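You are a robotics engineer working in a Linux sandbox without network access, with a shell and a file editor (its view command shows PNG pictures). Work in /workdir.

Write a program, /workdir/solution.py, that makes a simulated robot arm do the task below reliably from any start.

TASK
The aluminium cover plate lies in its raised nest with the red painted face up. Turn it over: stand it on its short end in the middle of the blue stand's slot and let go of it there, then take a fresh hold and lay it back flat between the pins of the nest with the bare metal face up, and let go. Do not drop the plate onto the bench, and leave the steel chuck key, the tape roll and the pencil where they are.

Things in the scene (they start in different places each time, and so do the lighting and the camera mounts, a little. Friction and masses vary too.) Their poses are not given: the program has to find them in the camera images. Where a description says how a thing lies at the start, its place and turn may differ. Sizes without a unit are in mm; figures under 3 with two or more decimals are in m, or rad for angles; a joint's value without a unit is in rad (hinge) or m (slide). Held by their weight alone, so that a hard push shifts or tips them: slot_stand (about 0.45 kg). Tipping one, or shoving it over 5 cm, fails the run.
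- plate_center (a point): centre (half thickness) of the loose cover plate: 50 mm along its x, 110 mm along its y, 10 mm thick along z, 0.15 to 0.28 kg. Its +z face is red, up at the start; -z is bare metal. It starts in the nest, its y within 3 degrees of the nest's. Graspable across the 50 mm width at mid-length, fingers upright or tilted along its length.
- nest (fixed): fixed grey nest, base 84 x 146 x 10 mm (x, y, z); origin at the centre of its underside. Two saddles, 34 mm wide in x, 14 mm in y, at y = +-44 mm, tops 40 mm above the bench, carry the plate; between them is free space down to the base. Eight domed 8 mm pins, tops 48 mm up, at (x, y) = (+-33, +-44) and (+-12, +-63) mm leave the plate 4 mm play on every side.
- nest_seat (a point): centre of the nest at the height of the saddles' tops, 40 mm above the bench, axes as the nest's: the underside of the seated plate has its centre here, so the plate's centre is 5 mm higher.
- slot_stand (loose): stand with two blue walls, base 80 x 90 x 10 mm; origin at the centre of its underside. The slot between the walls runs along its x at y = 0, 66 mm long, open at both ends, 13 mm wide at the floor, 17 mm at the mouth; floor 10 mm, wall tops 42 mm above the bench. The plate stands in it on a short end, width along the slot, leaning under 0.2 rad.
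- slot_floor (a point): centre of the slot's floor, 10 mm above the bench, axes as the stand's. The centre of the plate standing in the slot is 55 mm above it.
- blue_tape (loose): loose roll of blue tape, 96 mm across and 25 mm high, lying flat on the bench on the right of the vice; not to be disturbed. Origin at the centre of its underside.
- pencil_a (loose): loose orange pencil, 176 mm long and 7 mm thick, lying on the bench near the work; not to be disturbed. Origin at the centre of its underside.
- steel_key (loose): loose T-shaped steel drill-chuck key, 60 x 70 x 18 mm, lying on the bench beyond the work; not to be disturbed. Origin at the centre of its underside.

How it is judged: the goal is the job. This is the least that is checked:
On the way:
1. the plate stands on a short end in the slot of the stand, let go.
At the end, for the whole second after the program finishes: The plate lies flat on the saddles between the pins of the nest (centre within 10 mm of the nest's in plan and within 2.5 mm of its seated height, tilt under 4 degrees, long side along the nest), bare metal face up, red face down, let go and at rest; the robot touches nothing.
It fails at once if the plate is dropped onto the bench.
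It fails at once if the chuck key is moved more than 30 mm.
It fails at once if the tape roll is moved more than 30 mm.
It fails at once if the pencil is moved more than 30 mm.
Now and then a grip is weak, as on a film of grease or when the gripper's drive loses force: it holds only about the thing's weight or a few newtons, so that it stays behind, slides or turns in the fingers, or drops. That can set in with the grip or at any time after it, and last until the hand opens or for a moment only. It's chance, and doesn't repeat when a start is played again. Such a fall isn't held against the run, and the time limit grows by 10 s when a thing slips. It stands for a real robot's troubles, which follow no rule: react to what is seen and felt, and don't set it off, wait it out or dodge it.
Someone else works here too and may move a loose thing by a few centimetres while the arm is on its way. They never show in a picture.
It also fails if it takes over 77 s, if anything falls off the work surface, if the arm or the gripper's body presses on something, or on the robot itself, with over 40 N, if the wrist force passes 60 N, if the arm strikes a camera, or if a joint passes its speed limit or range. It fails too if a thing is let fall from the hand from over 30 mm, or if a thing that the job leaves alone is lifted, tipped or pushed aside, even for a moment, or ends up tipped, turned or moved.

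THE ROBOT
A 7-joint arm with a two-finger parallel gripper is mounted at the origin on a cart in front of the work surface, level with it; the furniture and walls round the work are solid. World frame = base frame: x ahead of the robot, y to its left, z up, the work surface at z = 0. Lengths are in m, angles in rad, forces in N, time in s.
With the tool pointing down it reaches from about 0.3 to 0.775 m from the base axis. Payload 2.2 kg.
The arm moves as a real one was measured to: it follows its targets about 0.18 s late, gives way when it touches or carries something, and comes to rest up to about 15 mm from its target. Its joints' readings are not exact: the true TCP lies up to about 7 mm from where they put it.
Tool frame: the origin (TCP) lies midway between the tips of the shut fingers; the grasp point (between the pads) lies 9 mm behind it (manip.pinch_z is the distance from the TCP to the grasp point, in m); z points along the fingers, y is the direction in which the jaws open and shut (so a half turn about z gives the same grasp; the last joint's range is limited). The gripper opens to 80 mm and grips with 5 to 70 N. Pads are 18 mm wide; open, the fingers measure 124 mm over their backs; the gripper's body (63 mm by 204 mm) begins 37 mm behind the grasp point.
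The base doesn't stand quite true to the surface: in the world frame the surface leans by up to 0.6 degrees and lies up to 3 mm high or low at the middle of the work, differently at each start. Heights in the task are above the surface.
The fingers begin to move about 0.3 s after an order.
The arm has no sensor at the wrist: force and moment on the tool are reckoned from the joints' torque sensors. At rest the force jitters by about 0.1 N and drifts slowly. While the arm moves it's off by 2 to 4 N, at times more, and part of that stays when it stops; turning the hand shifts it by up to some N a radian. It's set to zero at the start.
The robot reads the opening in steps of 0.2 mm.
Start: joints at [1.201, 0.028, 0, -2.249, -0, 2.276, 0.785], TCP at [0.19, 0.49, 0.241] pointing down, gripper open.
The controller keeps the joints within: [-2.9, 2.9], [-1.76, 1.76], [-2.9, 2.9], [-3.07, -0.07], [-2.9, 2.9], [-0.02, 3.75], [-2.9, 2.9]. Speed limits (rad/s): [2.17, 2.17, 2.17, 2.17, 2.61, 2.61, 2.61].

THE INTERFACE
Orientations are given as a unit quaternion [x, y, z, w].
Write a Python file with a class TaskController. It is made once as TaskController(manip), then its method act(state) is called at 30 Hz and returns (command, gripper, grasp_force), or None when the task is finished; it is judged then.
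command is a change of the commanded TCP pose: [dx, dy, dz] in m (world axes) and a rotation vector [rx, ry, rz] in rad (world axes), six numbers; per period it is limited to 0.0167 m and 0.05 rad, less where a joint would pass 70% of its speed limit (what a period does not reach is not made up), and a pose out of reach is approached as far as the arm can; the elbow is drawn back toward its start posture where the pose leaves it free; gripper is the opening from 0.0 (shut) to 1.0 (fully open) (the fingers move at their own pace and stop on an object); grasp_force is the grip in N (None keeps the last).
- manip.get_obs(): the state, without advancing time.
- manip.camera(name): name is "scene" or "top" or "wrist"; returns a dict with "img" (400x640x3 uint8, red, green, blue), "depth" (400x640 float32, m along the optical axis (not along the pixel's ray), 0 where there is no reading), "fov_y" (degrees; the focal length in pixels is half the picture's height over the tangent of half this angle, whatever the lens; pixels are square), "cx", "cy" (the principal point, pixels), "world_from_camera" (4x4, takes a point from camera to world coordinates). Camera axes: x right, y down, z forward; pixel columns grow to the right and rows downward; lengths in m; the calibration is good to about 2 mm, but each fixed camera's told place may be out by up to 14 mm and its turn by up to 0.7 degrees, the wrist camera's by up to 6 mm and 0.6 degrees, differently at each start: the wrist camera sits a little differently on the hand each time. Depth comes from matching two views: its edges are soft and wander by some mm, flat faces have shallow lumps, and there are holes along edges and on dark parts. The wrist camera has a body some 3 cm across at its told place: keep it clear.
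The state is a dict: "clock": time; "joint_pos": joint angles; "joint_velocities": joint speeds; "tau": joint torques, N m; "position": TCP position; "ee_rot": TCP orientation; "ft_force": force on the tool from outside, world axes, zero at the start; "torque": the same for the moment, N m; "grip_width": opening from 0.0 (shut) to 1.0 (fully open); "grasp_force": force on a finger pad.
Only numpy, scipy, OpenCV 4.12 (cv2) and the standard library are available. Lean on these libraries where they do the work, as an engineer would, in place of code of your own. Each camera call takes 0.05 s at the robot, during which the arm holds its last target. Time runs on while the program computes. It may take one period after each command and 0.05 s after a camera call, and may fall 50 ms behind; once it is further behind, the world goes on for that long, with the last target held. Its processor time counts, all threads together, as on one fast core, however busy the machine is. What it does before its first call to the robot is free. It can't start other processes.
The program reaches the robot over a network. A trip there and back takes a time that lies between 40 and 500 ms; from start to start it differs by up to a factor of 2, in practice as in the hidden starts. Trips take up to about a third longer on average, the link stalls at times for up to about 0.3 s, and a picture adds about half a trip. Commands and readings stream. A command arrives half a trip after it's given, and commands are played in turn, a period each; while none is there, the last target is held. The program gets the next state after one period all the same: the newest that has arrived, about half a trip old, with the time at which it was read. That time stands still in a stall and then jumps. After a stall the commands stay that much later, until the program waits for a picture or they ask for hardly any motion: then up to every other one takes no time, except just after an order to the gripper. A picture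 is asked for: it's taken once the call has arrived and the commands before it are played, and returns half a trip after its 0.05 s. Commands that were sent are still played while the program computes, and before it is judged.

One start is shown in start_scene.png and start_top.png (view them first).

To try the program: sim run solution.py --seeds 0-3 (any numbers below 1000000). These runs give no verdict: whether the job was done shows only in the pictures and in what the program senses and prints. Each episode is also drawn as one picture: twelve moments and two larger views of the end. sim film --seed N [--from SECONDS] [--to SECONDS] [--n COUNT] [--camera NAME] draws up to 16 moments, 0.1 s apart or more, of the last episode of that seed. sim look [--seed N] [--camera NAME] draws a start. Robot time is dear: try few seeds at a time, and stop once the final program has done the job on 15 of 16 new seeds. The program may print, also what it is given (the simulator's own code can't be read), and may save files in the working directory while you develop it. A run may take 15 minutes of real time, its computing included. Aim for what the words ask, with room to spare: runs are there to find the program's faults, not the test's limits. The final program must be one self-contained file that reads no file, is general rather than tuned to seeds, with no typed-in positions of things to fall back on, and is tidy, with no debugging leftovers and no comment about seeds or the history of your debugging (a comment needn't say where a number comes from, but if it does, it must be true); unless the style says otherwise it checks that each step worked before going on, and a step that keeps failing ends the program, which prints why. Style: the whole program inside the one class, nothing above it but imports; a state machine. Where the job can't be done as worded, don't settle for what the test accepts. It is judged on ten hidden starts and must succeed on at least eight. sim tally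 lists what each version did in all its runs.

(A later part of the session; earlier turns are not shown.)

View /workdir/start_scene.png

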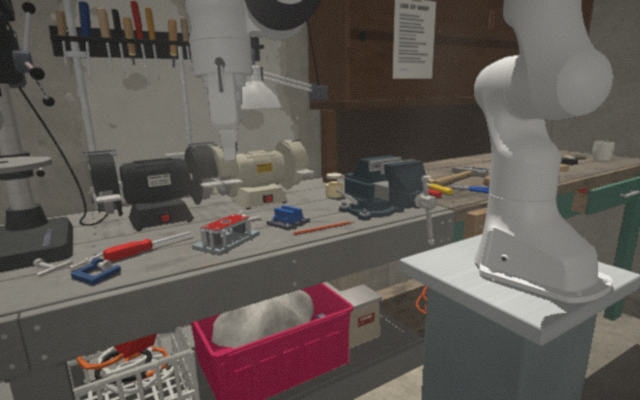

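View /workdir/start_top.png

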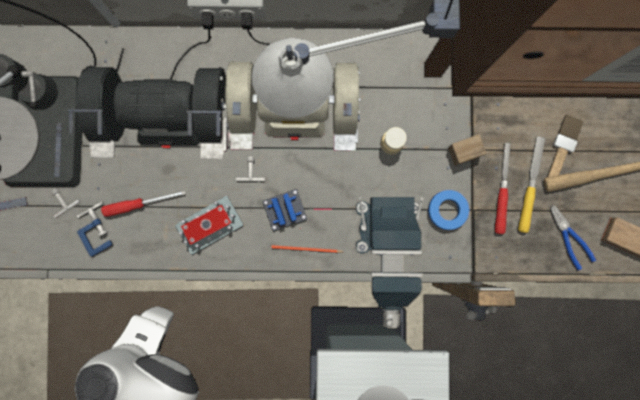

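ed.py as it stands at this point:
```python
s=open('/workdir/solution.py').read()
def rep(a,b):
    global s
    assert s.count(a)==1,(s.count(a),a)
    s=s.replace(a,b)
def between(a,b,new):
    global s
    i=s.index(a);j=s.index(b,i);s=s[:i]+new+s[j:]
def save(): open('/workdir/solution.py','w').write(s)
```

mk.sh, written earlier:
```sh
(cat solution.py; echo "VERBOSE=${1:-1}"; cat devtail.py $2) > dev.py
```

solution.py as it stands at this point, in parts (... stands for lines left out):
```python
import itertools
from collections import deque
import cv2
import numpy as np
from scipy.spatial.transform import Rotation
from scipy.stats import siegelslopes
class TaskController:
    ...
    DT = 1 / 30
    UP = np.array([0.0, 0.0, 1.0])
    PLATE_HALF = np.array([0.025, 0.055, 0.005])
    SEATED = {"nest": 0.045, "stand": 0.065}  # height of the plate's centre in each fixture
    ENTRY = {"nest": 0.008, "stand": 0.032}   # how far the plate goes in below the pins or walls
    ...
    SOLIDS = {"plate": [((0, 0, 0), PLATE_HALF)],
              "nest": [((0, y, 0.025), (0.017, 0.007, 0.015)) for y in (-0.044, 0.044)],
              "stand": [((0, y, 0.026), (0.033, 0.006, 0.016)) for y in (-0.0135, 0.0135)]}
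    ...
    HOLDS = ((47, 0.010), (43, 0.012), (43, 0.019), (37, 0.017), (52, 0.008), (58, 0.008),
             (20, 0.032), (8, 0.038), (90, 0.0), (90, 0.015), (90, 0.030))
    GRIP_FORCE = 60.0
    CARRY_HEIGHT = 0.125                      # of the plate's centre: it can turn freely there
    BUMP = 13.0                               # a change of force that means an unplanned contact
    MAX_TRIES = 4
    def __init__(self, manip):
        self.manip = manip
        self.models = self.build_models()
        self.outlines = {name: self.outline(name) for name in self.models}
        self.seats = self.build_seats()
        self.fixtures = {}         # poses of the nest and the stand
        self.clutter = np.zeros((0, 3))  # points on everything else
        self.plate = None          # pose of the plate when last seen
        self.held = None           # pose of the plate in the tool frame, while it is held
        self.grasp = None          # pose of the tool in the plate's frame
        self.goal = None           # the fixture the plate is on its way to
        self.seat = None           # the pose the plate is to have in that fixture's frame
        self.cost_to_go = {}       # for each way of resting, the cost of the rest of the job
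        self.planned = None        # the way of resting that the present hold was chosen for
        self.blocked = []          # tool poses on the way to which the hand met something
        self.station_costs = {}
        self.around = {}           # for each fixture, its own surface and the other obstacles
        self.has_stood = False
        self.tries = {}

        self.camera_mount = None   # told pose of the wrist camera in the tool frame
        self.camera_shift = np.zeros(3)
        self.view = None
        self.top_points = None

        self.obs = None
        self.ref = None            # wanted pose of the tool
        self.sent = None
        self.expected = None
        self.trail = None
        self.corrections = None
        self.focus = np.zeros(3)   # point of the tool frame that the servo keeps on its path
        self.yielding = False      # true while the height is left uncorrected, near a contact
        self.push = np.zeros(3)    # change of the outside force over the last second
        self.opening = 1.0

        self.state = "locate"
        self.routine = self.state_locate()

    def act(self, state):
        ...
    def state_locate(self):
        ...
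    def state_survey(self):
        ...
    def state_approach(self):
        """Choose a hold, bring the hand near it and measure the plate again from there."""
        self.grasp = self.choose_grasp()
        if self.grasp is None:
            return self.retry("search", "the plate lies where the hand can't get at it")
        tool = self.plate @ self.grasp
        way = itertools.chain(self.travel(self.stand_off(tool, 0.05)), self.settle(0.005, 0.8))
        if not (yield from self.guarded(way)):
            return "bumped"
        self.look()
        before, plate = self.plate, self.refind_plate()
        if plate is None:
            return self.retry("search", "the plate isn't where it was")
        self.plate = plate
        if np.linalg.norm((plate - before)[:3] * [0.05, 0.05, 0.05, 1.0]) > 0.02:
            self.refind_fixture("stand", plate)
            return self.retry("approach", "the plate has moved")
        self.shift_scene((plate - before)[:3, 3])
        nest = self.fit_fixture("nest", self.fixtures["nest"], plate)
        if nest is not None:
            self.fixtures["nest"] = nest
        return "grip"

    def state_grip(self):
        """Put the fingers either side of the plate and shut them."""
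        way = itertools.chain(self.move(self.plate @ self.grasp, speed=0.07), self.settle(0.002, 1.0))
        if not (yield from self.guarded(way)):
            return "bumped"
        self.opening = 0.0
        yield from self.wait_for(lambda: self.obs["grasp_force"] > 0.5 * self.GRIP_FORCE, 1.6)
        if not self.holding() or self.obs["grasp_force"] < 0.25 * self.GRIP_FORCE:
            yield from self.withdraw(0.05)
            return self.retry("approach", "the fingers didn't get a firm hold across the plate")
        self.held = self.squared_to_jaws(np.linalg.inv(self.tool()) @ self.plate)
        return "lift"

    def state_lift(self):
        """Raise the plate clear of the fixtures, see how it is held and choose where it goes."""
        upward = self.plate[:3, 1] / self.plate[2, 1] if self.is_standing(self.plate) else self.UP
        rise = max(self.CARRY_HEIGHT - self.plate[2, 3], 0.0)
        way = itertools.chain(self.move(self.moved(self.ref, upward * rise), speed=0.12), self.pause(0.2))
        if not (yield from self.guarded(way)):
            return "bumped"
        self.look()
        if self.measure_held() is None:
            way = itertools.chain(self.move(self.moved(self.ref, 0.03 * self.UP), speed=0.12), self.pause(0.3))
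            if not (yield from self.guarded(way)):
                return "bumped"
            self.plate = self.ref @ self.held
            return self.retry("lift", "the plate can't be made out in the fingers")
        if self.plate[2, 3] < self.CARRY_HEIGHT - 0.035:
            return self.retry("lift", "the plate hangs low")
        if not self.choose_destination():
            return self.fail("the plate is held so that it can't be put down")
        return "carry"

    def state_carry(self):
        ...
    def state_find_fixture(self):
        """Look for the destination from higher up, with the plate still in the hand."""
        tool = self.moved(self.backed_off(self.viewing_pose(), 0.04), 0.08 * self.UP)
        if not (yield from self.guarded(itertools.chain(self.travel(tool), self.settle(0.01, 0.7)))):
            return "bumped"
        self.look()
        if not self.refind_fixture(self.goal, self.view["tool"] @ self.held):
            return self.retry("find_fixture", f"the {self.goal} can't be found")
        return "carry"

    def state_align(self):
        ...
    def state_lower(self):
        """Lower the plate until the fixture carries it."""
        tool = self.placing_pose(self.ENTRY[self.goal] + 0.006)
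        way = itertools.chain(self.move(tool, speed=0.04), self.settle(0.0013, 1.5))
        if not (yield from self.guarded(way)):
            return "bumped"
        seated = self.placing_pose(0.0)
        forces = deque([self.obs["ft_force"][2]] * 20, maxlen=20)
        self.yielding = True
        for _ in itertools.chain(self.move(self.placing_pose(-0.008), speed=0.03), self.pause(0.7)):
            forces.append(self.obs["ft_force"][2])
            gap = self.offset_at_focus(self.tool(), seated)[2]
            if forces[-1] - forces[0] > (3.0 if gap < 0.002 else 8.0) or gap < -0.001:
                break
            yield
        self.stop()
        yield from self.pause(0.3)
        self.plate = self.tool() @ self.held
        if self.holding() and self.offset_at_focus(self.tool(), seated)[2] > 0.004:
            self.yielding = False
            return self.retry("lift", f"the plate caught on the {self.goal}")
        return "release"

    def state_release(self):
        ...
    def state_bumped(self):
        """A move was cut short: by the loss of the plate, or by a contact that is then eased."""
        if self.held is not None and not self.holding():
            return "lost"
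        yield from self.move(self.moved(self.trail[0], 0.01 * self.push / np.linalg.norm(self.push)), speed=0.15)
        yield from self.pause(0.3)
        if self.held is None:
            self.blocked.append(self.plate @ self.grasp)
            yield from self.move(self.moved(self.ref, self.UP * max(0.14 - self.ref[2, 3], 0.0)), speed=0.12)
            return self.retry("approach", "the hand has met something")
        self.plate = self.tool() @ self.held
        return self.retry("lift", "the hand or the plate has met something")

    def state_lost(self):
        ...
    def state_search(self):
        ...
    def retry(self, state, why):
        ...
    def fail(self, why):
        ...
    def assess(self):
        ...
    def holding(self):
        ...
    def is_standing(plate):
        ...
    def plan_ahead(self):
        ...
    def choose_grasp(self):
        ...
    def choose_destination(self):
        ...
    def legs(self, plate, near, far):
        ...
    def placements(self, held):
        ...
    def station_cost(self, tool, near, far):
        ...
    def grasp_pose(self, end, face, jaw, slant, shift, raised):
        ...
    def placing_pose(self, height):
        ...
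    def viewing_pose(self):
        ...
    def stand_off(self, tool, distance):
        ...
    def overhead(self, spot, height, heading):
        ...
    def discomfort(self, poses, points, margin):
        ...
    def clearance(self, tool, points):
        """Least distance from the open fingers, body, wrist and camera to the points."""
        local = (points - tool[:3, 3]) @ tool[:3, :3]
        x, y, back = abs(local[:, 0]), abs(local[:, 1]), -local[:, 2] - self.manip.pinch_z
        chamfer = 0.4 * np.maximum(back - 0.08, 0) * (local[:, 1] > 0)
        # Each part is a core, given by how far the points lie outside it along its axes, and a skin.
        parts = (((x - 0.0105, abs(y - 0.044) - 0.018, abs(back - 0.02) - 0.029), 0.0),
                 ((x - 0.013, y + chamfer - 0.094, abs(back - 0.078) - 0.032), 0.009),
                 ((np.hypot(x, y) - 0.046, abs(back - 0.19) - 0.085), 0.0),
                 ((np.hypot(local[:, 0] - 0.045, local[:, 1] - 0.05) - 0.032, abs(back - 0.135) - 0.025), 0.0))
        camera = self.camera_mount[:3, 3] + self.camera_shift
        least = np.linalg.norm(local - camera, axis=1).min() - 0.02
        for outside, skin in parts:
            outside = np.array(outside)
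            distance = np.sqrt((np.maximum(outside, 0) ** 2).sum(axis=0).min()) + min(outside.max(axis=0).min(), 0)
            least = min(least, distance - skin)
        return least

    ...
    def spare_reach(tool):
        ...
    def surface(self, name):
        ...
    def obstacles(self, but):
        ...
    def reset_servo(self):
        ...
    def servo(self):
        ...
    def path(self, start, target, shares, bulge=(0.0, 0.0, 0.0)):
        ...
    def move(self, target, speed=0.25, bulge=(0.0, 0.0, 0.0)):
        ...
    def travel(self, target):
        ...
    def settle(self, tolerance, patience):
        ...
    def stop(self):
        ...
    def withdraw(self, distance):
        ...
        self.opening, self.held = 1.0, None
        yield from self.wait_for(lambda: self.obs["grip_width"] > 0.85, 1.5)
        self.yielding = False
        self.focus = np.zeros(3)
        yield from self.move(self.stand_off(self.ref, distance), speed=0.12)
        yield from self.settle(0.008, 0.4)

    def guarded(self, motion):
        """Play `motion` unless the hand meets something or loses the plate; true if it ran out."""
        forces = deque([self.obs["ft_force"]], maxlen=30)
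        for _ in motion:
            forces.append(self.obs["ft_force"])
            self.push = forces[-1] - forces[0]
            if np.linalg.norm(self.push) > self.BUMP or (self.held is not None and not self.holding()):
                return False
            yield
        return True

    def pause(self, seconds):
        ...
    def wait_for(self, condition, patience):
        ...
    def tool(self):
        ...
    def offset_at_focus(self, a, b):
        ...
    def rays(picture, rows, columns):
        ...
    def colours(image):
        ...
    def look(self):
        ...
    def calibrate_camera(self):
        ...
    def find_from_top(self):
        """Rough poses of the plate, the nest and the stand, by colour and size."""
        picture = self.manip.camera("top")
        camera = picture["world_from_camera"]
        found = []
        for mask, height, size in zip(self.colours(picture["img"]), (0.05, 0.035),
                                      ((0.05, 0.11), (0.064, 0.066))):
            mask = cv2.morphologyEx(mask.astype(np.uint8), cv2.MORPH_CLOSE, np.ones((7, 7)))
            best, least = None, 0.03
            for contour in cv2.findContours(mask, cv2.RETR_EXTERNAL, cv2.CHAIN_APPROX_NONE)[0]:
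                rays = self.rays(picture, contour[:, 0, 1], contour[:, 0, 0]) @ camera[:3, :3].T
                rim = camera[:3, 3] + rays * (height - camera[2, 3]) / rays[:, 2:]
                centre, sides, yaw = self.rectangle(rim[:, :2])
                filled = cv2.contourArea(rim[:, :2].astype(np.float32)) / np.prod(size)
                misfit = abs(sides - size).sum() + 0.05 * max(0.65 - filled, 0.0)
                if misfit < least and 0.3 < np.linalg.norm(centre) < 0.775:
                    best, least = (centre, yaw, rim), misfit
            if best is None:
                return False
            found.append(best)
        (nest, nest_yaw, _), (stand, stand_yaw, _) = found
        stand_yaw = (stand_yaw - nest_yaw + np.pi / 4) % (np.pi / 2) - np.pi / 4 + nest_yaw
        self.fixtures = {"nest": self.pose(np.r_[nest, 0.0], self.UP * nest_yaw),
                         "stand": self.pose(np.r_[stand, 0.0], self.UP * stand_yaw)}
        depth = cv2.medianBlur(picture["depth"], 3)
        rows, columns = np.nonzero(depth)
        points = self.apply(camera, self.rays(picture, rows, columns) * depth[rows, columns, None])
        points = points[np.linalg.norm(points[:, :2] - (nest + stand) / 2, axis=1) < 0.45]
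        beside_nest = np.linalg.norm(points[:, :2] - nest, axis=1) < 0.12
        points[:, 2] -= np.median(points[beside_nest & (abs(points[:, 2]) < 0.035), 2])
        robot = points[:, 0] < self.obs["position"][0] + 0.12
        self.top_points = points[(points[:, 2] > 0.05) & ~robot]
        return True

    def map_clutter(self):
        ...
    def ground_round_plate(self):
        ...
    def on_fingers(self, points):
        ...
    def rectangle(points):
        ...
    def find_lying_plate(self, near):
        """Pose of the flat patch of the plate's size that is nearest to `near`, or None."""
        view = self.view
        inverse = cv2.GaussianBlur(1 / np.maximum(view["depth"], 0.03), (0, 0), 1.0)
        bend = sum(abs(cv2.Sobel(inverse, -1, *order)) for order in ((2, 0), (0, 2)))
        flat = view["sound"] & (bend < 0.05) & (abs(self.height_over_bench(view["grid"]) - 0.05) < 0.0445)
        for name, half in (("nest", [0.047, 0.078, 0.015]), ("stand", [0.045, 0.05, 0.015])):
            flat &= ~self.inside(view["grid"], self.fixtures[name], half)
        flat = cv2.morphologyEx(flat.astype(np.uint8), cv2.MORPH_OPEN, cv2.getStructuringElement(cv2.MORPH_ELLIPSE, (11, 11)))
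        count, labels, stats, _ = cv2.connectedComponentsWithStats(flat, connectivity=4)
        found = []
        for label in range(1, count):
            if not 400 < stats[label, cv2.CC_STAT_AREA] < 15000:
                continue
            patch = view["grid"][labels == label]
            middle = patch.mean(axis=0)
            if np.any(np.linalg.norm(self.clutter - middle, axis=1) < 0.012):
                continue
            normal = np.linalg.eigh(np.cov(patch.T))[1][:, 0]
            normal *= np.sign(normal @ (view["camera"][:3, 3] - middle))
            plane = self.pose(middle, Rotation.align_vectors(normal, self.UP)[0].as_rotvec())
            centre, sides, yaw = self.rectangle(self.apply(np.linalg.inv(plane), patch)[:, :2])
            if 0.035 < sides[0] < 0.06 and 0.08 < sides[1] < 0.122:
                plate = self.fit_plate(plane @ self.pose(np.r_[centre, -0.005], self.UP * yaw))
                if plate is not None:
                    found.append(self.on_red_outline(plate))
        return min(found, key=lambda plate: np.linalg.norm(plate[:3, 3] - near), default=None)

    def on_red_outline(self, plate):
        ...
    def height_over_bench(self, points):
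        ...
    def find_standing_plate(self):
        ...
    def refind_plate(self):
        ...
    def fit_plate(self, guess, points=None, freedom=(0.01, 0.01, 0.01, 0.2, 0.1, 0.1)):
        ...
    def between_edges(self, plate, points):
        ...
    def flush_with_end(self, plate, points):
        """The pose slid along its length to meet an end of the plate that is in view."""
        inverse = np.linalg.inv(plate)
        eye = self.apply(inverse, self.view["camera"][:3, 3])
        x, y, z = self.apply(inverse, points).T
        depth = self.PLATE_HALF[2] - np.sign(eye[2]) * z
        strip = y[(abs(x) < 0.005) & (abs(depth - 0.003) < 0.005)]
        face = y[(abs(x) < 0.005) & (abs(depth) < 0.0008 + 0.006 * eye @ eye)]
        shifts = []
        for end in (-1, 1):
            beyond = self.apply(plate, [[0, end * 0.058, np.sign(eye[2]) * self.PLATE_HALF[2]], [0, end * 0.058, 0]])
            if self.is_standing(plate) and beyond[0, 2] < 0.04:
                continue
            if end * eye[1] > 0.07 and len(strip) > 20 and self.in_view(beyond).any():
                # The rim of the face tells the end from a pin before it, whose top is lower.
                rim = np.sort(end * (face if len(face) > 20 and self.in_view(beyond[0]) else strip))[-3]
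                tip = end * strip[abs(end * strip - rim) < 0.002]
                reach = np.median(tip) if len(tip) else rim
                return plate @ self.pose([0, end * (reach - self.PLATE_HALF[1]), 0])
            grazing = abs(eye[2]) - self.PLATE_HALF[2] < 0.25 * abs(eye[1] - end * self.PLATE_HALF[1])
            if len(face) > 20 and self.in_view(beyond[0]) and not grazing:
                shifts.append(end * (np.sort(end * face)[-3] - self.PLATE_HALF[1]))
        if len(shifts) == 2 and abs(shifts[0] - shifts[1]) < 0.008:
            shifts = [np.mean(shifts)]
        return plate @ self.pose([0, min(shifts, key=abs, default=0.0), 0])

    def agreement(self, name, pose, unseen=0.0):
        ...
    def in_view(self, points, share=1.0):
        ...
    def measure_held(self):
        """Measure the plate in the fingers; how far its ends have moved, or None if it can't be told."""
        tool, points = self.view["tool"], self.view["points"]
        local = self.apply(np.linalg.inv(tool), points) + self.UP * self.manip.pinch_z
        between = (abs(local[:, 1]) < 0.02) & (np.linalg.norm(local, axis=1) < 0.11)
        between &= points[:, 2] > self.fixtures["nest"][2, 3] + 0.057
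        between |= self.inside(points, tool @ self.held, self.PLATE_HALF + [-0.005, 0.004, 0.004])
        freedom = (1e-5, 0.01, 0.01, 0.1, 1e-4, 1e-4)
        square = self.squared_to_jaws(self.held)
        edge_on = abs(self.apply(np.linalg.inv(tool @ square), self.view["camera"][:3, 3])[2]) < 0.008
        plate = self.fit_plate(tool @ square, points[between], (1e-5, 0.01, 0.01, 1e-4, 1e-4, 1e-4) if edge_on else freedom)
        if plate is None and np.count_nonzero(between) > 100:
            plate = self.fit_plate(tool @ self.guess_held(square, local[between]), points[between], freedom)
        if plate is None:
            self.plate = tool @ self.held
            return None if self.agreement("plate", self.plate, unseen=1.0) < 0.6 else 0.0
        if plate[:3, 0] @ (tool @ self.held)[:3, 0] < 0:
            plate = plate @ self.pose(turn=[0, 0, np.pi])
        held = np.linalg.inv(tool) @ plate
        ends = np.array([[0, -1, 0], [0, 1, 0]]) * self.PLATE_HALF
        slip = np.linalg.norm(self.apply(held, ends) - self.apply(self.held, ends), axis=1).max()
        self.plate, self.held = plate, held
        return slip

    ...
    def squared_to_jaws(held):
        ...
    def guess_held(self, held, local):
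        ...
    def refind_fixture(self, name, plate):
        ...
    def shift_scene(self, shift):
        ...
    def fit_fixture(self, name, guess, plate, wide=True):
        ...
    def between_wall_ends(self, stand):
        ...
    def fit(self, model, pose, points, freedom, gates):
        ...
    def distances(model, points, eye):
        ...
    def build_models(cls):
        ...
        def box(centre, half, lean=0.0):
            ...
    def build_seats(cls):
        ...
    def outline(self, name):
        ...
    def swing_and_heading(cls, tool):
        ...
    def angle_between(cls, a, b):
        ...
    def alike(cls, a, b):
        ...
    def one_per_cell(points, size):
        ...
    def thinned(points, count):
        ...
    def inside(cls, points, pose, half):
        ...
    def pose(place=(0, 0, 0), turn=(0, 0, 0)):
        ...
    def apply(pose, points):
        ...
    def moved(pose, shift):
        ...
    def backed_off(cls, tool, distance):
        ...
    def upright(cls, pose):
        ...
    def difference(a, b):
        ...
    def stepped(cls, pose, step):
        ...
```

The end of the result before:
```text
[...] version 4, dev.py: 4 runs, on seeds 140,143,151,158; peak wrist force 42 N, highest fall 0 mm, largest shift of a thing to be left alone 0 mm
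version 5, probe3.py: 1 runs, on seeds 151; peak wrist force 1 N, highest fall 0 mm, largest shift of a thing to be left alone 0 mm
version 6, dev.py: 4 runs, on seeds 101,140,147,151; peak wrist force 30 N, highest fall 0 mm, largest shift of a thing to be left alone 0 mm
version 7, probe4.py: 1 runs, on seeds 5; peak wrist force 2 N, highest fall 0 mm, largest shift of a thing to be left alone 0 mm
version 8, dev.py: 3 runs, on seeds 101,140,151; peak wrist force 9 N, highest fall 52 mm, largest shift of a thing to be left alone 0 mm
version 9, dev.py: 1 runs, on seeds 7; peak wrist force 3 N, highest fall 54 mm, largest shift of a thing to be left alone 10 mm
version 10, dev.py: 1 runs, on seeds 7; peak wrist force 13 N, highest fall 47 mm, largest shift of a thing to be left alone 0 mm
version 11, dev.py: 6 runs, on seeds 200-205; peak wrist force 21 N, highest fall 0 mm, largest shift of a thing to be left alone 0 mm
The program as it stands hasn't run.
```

```bash
cd /workdir && cat rp.py | head -40; ls -t d/*.pkl | head -8; python3 -c "
import pickle,glob,os,numpy as np
np.set_printoptions(suppress=True,linewidth=200,precision=1)
for f in sorted(glob.glob('d/r_*.pkl'),key=os.path.getmtime)[-6:]:
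    log,p=pickle.load(open(f,'rb'))
    F=np.array([np.linalg.norm(l[1]['ft_force']) for l in log]);i=F.argmax()
    print(f,F.max())
    if F.max()>11:
        for l in log[i-4:i+14]: print('  ',l[0],round(l[1]['clock'],2),np.array(l[1]['ft_force']),round(l[1]['grasp_force']),round(l[1]['grip_width']*80,1))
"
```

```text
from off import *
def load(name):
    log,pics=pickle.load(open('d/%s.pkl'%name,'rb'));return log,pics
def ctl(p):
    m=M();m.w=p['c'];c=TC(m);c.obs=p['obs'];c.plate=p['plate'];c.held=p['held'];c.fixtures={k:v.copy() for k,v in p['fix'].items()};c.goal=p['goal'];c.camera_mount=p['mount'];c.camera_shift=p['shift'];c.clutter=p.get('clutter',c.clutter);c.look();return c
def trace(c):
    for n in('fit','between_edges','flush_with_end','agreement'):
        def w(*a,f=getattr(c,n),n=n):
            r=f(*a);print('    ',n,show(r) if n!='agreement' else r);return r
        setattr(c,n,w)
def plog(log,a,b,k=3):
    for s,st,ref,ex,foc,op in log[::k]:
        if a<st['clock']<b:
            T=TC.pose(st['position'],Ro.from_quat(st['ee_rot']).as_rotvec())
            print('%.2f %-7s'%(st['clock'],s),(TC.apply(ref,foc)*1000).round(0),'e',((TC.apply(T,foc)-TC.apply(ex,foc))*1000).round(1),(TC.difference(T,ex)[3:]*1000).round(0),st['joint_pos'].round(2),st['ft_force'].round(1),'%.1f %.0f'%(st['grip_width']*80,st['grasp_force']))
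d/r_380944.pkl
d/r_384309.pkl
d/r_372261.pkl
d/r_377133.pkl
d/r_390716.pkl
d/r_414677.pkl
d/r_400577.pkl
d/r_374749.pkl
d/r_414677.pkl 10.143624387010409
d/r_390716.pkl 10.736548900622711
d/r_377133.pkl 10.389407832690317
d/r_372261.pkl 17.38727158829536
   grip 18.32 [-0.8  1.3  4.1] 0 66.9
   grip 18.36 [-0.7  1.8  4.3] 0 63.5
   grip 18.4 [-1.1  1.7  4.7] 0 59.4
   grip 18.43 [-1.5  1.5  3.8] 0 56.3
   grip 18.47 [-11.9  -4.3  12. ] 7 52.9
   grip 18.5 [-10.   -1.9  10.2] 10 49.7
   lift 18.52 [-6.1  2.2  3.4] 60 49.2
   lift 18.56 [-5.6  1.5  6. ] 60 49.2
   lift 18.61 [-5.9  1.3  5.2] 60 49.2
   lift 18.64 [-5.9  1.   5. ] 60 49.2
   lift 18.68 [-6.   0.9  5.1] 60 49.2
   lift 18.71 [-6.   0.8  5.2] 60 49.2
   lift 18.73 [-6.   0.9  5. ] 60 49.2
   lift 18.77 [-6.1  1.   5.1] 60 49.2
   lift 18.79 [-6.1  1.2  4.9] 60 49.2
   lift 18.81 [-5.8  1.1  4.9] 60 49.2
   lift 18.84 [-5.9  1.1  5. ] 60 49.2
   lift 18.9 [-5.9  1.1  4.8] 60 49.2
d/r_384309.pkl 40.954934839070624
   bumped 19.92 [-0.4  1.   0.3] 60 49.2
   bumped 19.95 [1.6 0.9 0.5] 60 49.2
   bumped 19.99 [ 0.3  0.9 -1.9] 60 49.2
   bumped 20.03 [-0.4 -0.8 -0.7] 60 49.2
   bumped 20.06 [ 8.5 -9.1 39. ] 60 49.2
   lift 20.09 [0.6 0.8 1. ] 60 49.2
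   lift 20.13 [ 0.1 -1.1  6.3] 60 49.2
   lift 20.17 [-0.2 -0.5  6.8] 60 49.2
   lift 20.2 [-0.2 -0.8  6.9] 60 49.2
   lift 20.23 [-0.2 -1.   6.7] 60 49.2
   lift 20.27 [-0.3 -1.   6.9] 60 49.2
   lift 20.29 [-0.2 -0.8  6.9] 60 49.2
   lift 20.33 [-0.3 -0.8  6.9] 60 49.2
   lift 20.37 [-0.4 -1.   6.9] 60 49.2
   lift 20.4 [-0.4 -0.8  6.9] 60 49.2
   lift 20.43 [-0.3 -0.9  6.9] 60 49.2
   lift 20.47 [-0.4 -0.8  6.9] 60 49.2
   lift 20.49 [-0.4 -0.8  6.9] 60 49.2
d/r_380944.pkl 21.92464295453557
   lower 59.19 [ 0.5 -0.9 -1.1] 60 49.2
   lower 59.23 [-0.8 -1.7 -2.1] 60 49.2
   lower 59.27 [ 0.3 -1.1 -0.8] 60 49.2
   lower 59.3 [-1.9 -2.  -0.6] 60 49.2
   lower 59.34 [ -4.  -10.6  18.8] 60 49.2
   lower 59.38 [-1.6 -1.6 -0.5] 60 49.2
   lower 59.41 [-3.6 -4.   3.1] 60 49.2
   lower 59.44 [-4.1 -2.8  2.3] 60 49.2
   lower 59.46 [-3.2 -3.4  2.8] 60 49.2
   lower 59.48 [-3.4 -2.9  3.1] 60 49.2
   lower 59.54 [-2.9 -2.9  3.4] 60 49.2
   lower 59.58 [-2.9 -3.1  3.6] 60 49.2
   lower 59.61 [-2.8 -3.   3.4] 60 49.2
   release 59.62 [-2.9 -3.   3.5] 60 49.2
   release 59.65 [-3.  -3.   3.5] 60 49.2
   release 59.69 [-2.3 -2.2  1.5] 60 49.2
   release 59.74 [-0.2 -0.9 -1.5] 60 49.2
   release 59.77 [ 0.5 -0.8 -2.8] 60 49.2
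```

```bash
cd /workdir && cp solution.py sol_v11.py && cat > e20.py <<'E'
from ed import *
rep('''        self.held = self.squared_to_jaws(np.linalg.inv(self.tool()) @ self.plate)
''','''        yield from self.pause(0.1)
        self.held = self.squared_to_jaws(np.linalg.inv(self.tool()) @ self.plate)
''')
rep('''        upward = self.plate[:3, 1] /''','''        self.plate = self.ref @ self.held
        upward = self.plate[:3, 1] /''')
rep('''                return "bumped"
            self.plate = self.ref @ self.held
''','''                return "bumped"
''')
rep('''        yield from self.move(self.moved(self.trail[0], 0.01 * self.push / np.linalg.norm(self.push)), speed=0.15)
''','''        away = self.push / np.linalg.norm(self.push)
        away[2] = max(away[2], 0.0)
        yield from self.move(self.moved(self.trail[0], 0.006 * away), speed=0.1)
''')
rep('''        self.plate = self.tool() @ self.held
        return self.retry("lift", "the hand or''','''        return self.retry("lift", "the hand or''')
rep('''            if np.linalg.norm(self.push) > self.BUMP or (self.held is not None and not self.holding()):
                return False
''','''            growing = np.linalg.norm(forces[-1]) > np.linalg.norm(forces[0])
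            bumped = growing and np.linalg.norm(self.push) > self.BUMP
            if bumped or (self.held is not None and not self.holding()):
                return False
''')
# tidy
rep("best, least = (centre, yaw, rim), misfit","best, least = (centre, yaw), misfit")
rep("(nest, nest_yaw, _), (stand, stand_yaw, _) = found","(nest, nest_yaw), (stand, stand_yaw) = found")
rep('''        self.view = None
        self.top_points = None
''','''        self.view = None           # the last wrist picture
        self.top_points = None     # what rises from the bench in the top picture
''')
rep('''        self.sent = None
        self.expected = None
        self.trail = None
        self.corrections = None
''','''        self.sent = None           # the wanted pose of the period before
        self.expected = None       # where the lagging arm should be by now
        self.trail = None          # the wanted poses of late, smoothed as the arm follows them
        self.corrections = None    # the servo's latest corrections
''')
rep('''        flat = cv2.morphologyEx(flat.astype(np.uint8), cv2.MORPH_OPEN, cv2.getStructuringElement(cv2.MORPH_ELLIPSE, (11, 11)))
''','''        disc = cv2.getStructuringElement(cv2.MORPH_ELLIPSE, (11, 11))
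        flat = cv2.morphologyEx(flat.astype(np.uint8), cv2.MORPH_OPEN, disc)
''')
rep('''        plate = self.fit_plate(tool @ square, points[between], (1e-5, 0.01, 0.01, 1e-4, 1e-4, 1e-4) if edge_on else freedom)
''','''        no_turn = freedom[:3] + (1e-4,) * 3
        plate = self.fit_plate(tool @ square, points[between], no_turn if edge_on else freedom)
''')
rep('''        depth = self.PLATE_HALF[2] - np.sign(eye[2]) * z
        strip = y[(abs(x) < 0.005) & (abs(depth - 0.003) < 0.005)]
        face = y[(abs(x) < 0.005) & (abs(depth) < 0.0008 + 0.006 * eye @ eye)]
''','''        level = np.sign(eye[2]) * self.PLATE_HALF[2]
        below_face = self.PLATE_HALF[2] - np.sign(eye[2]) * z
        strip = y[(abs(x) < 0.005) & (abs(below_face - 0.003) < 0.005)]
        face = y[(abs(x) < 0.005) & (abs(below_face) < 0.0008 + 0.006 * eye @ eye)]
''')
rep("[[0, end * 0.058, np.sign(eye[2]) * self.PLATE_HALF[2]], [0, end * 0.058, 0]]","[[0, end * 0.058, level], [0, end * 0.058, 0]]")
save()
E
python3 e20.py; awk 'length>110{print FILENAME":"FNR": "length": "$0}' solution.py; python3 -m pyflakes solution.py 2>&1 | head
```

```text
solution.py:170: 111:             way = itertools.chain(self.move(self.moved(self.ref, 0.03 * self.UP), speed=0.12), self.pause(0.3))
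solution.py:213: 112:         way = itertools.chain(self.move(above, speed=0.15), self.move(tool, speed=0.1), self.settle(0.003, 0.9))
solution.py:367: 112:         nearest = min(self.fixtures, key=lambda name: np.linalg.norm((self.fixtures[name] - self.plate)[:2, 3]))
solution.py:371: 118:         options = [(cost + self.cost_to_go[end], grasp, end) for cost, grasp, end in self.legs(self.plate, near, far)]
solution.py:397: 113:                     pick += 1.0 + 30 * raised + 3 * abs(shift - 0.01) + 0.002 * abs(degrees - 47) + 0.4 * edge_on
solution.py:471: 113:         return self.pose(np.r_[spot, height], self.UP * heading) @ self.pose(turn=np.pi * np.sqrt([0.5, 0.5, 0]))
solution.py:487: 111:                  ((np.hypot(local[:, 0] - 0.045, local[:, 1] - 0.05) - 0.032, abs(back - 0.135) - 0.025), 0.0))
solution.py:492: 115:             distance = np.sqrt((np.maximum(outside, 0) ** 2).sum(axis=0).min()) + min(outside.max(axis=0).min(), 0)
solution.py:731: 118:         near = [np.linalg.norm((points - pose[:3, 3]) * [1, 1, 0.4], axis=1) < 0.3 for pose in self.fixtures.values()]
solution.py:897: 113:             planes = (np.array([0.001 - half, half - 0.001]) - eye)[:, None] * (length[:, None] / (rays + 1e-12))
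solution.py:1006: 112:         if len(points) < 200 or (name == "nest" and np.linalg.norm((pose - self.view["camera"])[:3, 3]) > 0.36):
solution.py:1112: 113:                 points.append(centre + self.UP * half[2] + radius * ball / np.linalg.norm(ball, axis=1)[:, None])
```

```bash
cd /workdir && cat > e21.py <<'E'
import re, ed
from ed import *
rep('''    def guarded(self, motion):
        """Play `motion` unless the hand meets something or loses the plate; true if it ran out."""''','''    def guarded(self, *motions):
        """Play the motions unless the hand meets something or loses the plate; true if they ran out."""''')
rep("for _ in motion:","for _ in itertools.chain(*motions):")
rep("self.guarded(itertools.chain(self.travel(tool), self.settle(0.01, 0.7)))","self.guarded(self.travel(tool), self.settle(0.01, 0.7))")
ed.s=re.sub(r"way = itertools\.chain\((.*)\)\n",r"way = \1\n",ed.s).replace("self.guarded(way)","self.guarded(*way)")
rep('''        nearest = min(self.fixtures, key=lambda name: np.linalg.norm((self.fixtures[name] - self.plate)[:2, 3]))
''','''        nearest = min(self.fixtures,
                      key=lambda name: np.linalg.norm((self.fixtures[name] - self.plate)[:2, 3]))
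''')
rep('''grasp, end) for cost, grasp, end in self.legs(self.plate, near, far)]''','''grasp, end)
                   for cost, grasp, end in self.legs(self.plate, near, far)]''')
rep('''                    pick += 1.0 + 30 * raised + 3 * abs(shift - 0.01) + 0.002 * abs(degrees - 47) + 0.4 * edge_on
''','''                    pick += 1.0 + 30 * raised + 3 * abs(shift - 0.01)
                    pick += 0.002 * abs(degrees - 47) + 0.4 * edge_on
''')
rep('''        return self.pose(np.r_[spot, height], self.UP * heading) @ self.pose(turn=np.pi * np.sqrt([0.5, 0.5, 0]))
''','''        down = self.pose(turn=np.pi * np.sqrt([0.5, 0.5, 0]))
        return self.pose(np.r_[spot, height], self.UP * heading) @ down
''')
rep('''        # Each part is a core''','''        off_boss = np.hypot(local[:, 0] - 0.045, local[:, 1] - 0.05)
        # Each part is a core''')
rep("((np.hypot(local[:, 0] - 0.045, local[:, 1] - 0.05) - 0.032,","((off_boss - 0.032,")
rep('''            distance = np.sqrt((np.maximum(outside, 0) ** 2).sum(axis=0).min()) + min(outside.max(axis=0).min(), 0)
            least = min(least, distance - skin)
''','''            distance = np.sqrt((np.maximum(outside, 0) ** 2).sum(axis=0).min())
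            overlap = min(outside.max(axis=0).min(), 0)
            least = min(least, distance + overlap - skin)
''')
rep('''< 0.3 for pose in self.fixtures.values()]''','''< 0.3
                for pose in self.fixtures.values()]''')
rep('''            planes = (np.array([0.001 - half, half - 0.001]) - eye)[:, None] * (length[:, None] / (rays + 1e-12))
''','''            faces = np.array([0.001 - half, half - 0.001]) - eye
            planes = faces[:, None] * (length[:, None] / (rays + 1e-12))
''')
rep('''        if len(points) < 200 or (name == "nest" and np.linalg.norm((pose - self.view["camera"])[:3, 3]) > 0.36):
''','''        too_far = name == "nest" and np.linalg.norm((pose - self.view["camera"])[:3, 3]) > 0.36
        if len(points) < 200 or too_far:
''')
rep('''                points.append(centre + self.UP * half[2] + radius * ball / np.linalg.norm(ball, axis=1)[:, None])
''','''                ball /= np.linalg.norm(ball, axis=1)[:, None]
                points.append(centre + self.UP * half[2] + radius * ball)
''')
save()
E
python3 e21.py; awk 'length>110{print FNR": "length": "$0}' solution.py; grep -n "way\b" solution.py | grep -v '"""' ; sh mk.sh 0; sim run dev.py --seeds 300-303
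```

```text
50:        self.goal = None           # the fixture the plate is on its way to
52:        self.cost_to_go = {}       # for each way of resting, the cost of the rest of the job
53:        self.planned = None        # the way of resting that the present hold was chosen for
54:        self.blocked = []          # tool poses on the way to which the hand met something
129:        way = self.travel(self.stand_off(tool, 0.05)), self.settle(0.005, 0.8)
130:        if not (yield from self.guarded(*way)):
148:        way = self.move(self.plate @ self.grasp, speed=0.07), self.settle(0.002, 1.0)
149:        if not (yield from self.guarded(*way)):
165:        way = self.move(self.moved(self.ref, upward * rise), speed=0.12), self.pause(0.2)
166:        if not (yield from self.guarded(*way)):
170:            way = self.move(self.moved(self.ref, 0.03 * self.UP), speed=0.12), self.pause(0.3)
171:            if not (yield from self.guarded(*way)):
182:        way = self.travel(self.viewing_pose()), self.settle(0.01, 0.7)
183:        if not (yield from self.guarded(*way)):
213:        way = self.move(above, speed=0.15), self.move(tool, speed=0.1), self.settle(0.003, 0.9)
214:        if not (yield from self.guarded(*way)):
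231:        way = self.move(tool, speed=0.04), self.settle(0.0013, 1.5)
232:        if not (yield from self.guarded(*way)):
267:        away = self.push / np.linalg.norm(self.push)
268:        away[2] = max(away[2], 0.0)
269:        yield from self.move(self.moved(self.trail[0], 0.006 * away), speed=0.1)
529:        the arm could have reached by now. Corrections still on their way aren't given twice.
1065:        away = local - np.clip(local, -halves[:, None], halves[:, None])
1069:        behind = np.einsum("kni,ki->kn", away, front) < -0.3 * radii[:, None] ** 2
1070:        away -= behind[..., None] * front[:, None]
1071:        length = np.sqrt(np.einsum("kni,kni->kn", away, away)) + 1e-9
1074:        direction = np.einsum("nij,nj->ni", axes[nearest[0]], away[nearest]) / length[nearest][:, None]
seed 300: ran (69.01 s, 0.78 s of it while the program computed)
  peaks (forces smoothed over 0.04 s; joint_speed as a share of its limit): {'wrist_N': 7.96, 'joint_speed': 0.6}; upsets: ['slot_stand was moved 15 mm at 7.5 s']
  printed:
     9.6 grip>lift err [-0.3 -0.3  0. ] [+47 clr 23]
     22.4 lower>release err [ 2.   0.9 -0.3] [-42 clr 26] off [2.  0.9 1. ] entry [-0.2  0.2] max [2.1 0.2]
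    24.6 s: the plate stands in the slot
     24.6 release>approach err [ 5.3  2.6 -3.1] rel [ 0.1 -4.1 65. ] [89.7 -0.2 -1. ]
     31.0 grip>lift err [2.6 0.6 1.1] [+20 clr 104]
     43.1 lower>release err [-0.5 -0.1  0.1] [-19' clr 38] off [-0.5 -0.   2.4] entry [-0.4 -0.2] max [2.4 0.3]
    45.4 s: the plate stands in the slot
     45.4 release>approach err [ 3.5  3.4 -3.8] rel [-0.9 -0.8 65. ] [ 89.9   0.1 179.9]
     54.1 grip>lift err [-0.1  0.2 -0.9] [-42 clr 28]
     64.5 lower>release err [-0.9 -0.8 -0.8] [+47 clr 20] off [-1.  -0.8  1.1] entry [0.1 0.3] max [1.1 0.7]
    67.0 s: the plate lies in the nest, bare face up
     67.0 release>done err [ 0.7  2.5 -3.7] rel [-0.7 -1.2 45.1] [-179.9    0.2  179.7]
    file r_374829
seed 301: ran (66.03 s, 0.71 s of it while the program computed)
  peaks (forces smoothed over 0.04 s; joint_speed as a share of its limit): {'wrist_N': 5.39, 'joint_speed': 0.69}; upsets: ['slot_stand was moved 23 mm at 5.0 s']
  printed:
     9.5 grip>lift err [ 0.3  0.2 -0.1] [+43 clr 76]
     20.1 lower>release err [ 2.   1.5 -0.5] [-46 clr 48] off [2.  1.5 0.8] entry [ 0.1 -0.3] max [3.  1.1]
    22.4 s: the plate stands in the slot
     22.4 release>approach err [ 4.5  2.4 -4.3] rel [ 1.3 -0.7 64.6] [90.3 -0.  -0.2]
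     29.5 grip>lift err [ 0.5  0.3 -1.3] [+43 clr 59]
     41.3 lower>release err [2.1 1.7 0.4] [-43' clr 26] off [2.1 1.7 0.9] entry [-0.6 -0.5] max [2.2 1.4]
    43.5 s: the plate stands in the slot
     43.5 release>approach err [ 3.9  3.3 -3.9] rel [ 4.9  0.5 63.8] [ 90.   -0.2 179.4]
     52.0 grip>lift err [ 1.1  1.2 -0.4] [-46 clr 50]
     62.0 lower>release err [-1.7 -2.  -0.1] [+43 clr 75] off [-1.7 -2.  -0. ] entry [-0.9 -0.2] max [2.6 0.9]
    64.3 s: the plate lies in the nest, bare face up
     64.3 release>done err [ 2.8  1.5 -1.7] rel [-2.5 -1.2 44.8] [179.9   0.2 179.8]
    file r_401267
seed 302: ran (71.7 s, 0.96 s of it while the program computed)
  peaks (forces smoothed over 0.04 s; joint_speed as a share of its limit): {'wrist_N': 5.78, 'joint_speed': 0.6}; upsets: ['slot_stand was moved 35 mm at 5.4 s']
  printed:
     9.8 grip>lift err [-0.1  0.   0.2] [+54 clr 35]
     21.1 lower>release err [-3.9 -1.2 -1.5] [-35 clr 32] off [-3.9 -1.2 -0.2] entry [-0.4 -0.1] max [4.5 0.6]
    23.4 s: the plate stands in the slot
     23.4 release>approach err [ 6.6  1.6 -3.4] rel [-1.8 -3.  64.8] [  90.8    0.  -178.3]
    26.5 s: the plate has moved; going on with 'approach'
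     34.1 grip>lift err [ 0.2  0.1 -1.2] [+43 clr 21]
     46.8 lower>release err [-3.6 -1.2 -1.5] [-43' clr 23] off [-3.6 -1.2  0.8] entry [ 0.6 -0.2] max [4.3 0.4]
    49.4 s: the plate stands in the slot
     49.4 release>approach err [ 7.3  3.2 -2.9] rel [-3.8 -0.6 65.2] [  90.6    0.1 -179.8]
     57.6 grip>lift err [ 1.   1.  -0.3] [-50 clr 26]
     67.7 lower>release err [-2.4 -2.5 -0.6] [+39 clr 56] off [-2.4 -2.5 -0.2] entry [-1.9 -0.8] max [3.2 1.7]
    69.9 s: the plate lies in the nest, bare face up
     69.9 release>done err [ 2.   1.7 -1.1] rel [ 1.1 -0.5 45. ] [-180.    -0.1  178.5]
    file r_396494
seed 303: ran (41.31 s, 0.38 s of it while the program computed)
  peaks (forces smoothed over 0.04 s; joint_speed as a share of its limit): {'wrist_N': 5.87, 'joint_speed': 0.58}
  printed:
     8.7 grip>lift err [1.8 0.7 0.4] [-42 clr 38]
     18.6 lower>release err [ 2.   0.3 -1. ] [+47 clr 97] off [1.9 0.3 1.5] entry [-1.4  0.1] max [2.6 0.7]
    20.8 s: the plate stands in the slot
     20.8 release>approach err [ 3.2  0.9 -1.8] rel [ 3.9 -0.8 65. ] [-90.1   0.   -0.2]
     27.8 grip>lift err [ 0.3  0.1 -0.4] [-46 clr 69]
     37.2 lower>release err [-0.5 -0.6 -0.1] [+43 clr 32] off [-0.6 -0.6  0.8] entry [-0.3  0.1] max [1.3 1. ]
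    39.5 s: the plate lies in the nest, bare face up
     39.5 release>done err [ 0.2  1.5 -1.5] rel [-0.  -0.1 45.4] [-179.9    0.1   -0.3]
    file r_407697
seed 300 drawn, picture: /workdir/pics/film_33_300.png
seed 301 drawn, picture: /workdir/pics/film_33_301.png
seed 302 drawn, picture: /workdir/pics/film_33_302.png
seed 303 drawn, picture: /workdir/pics/film_33_303.png
4 run
```

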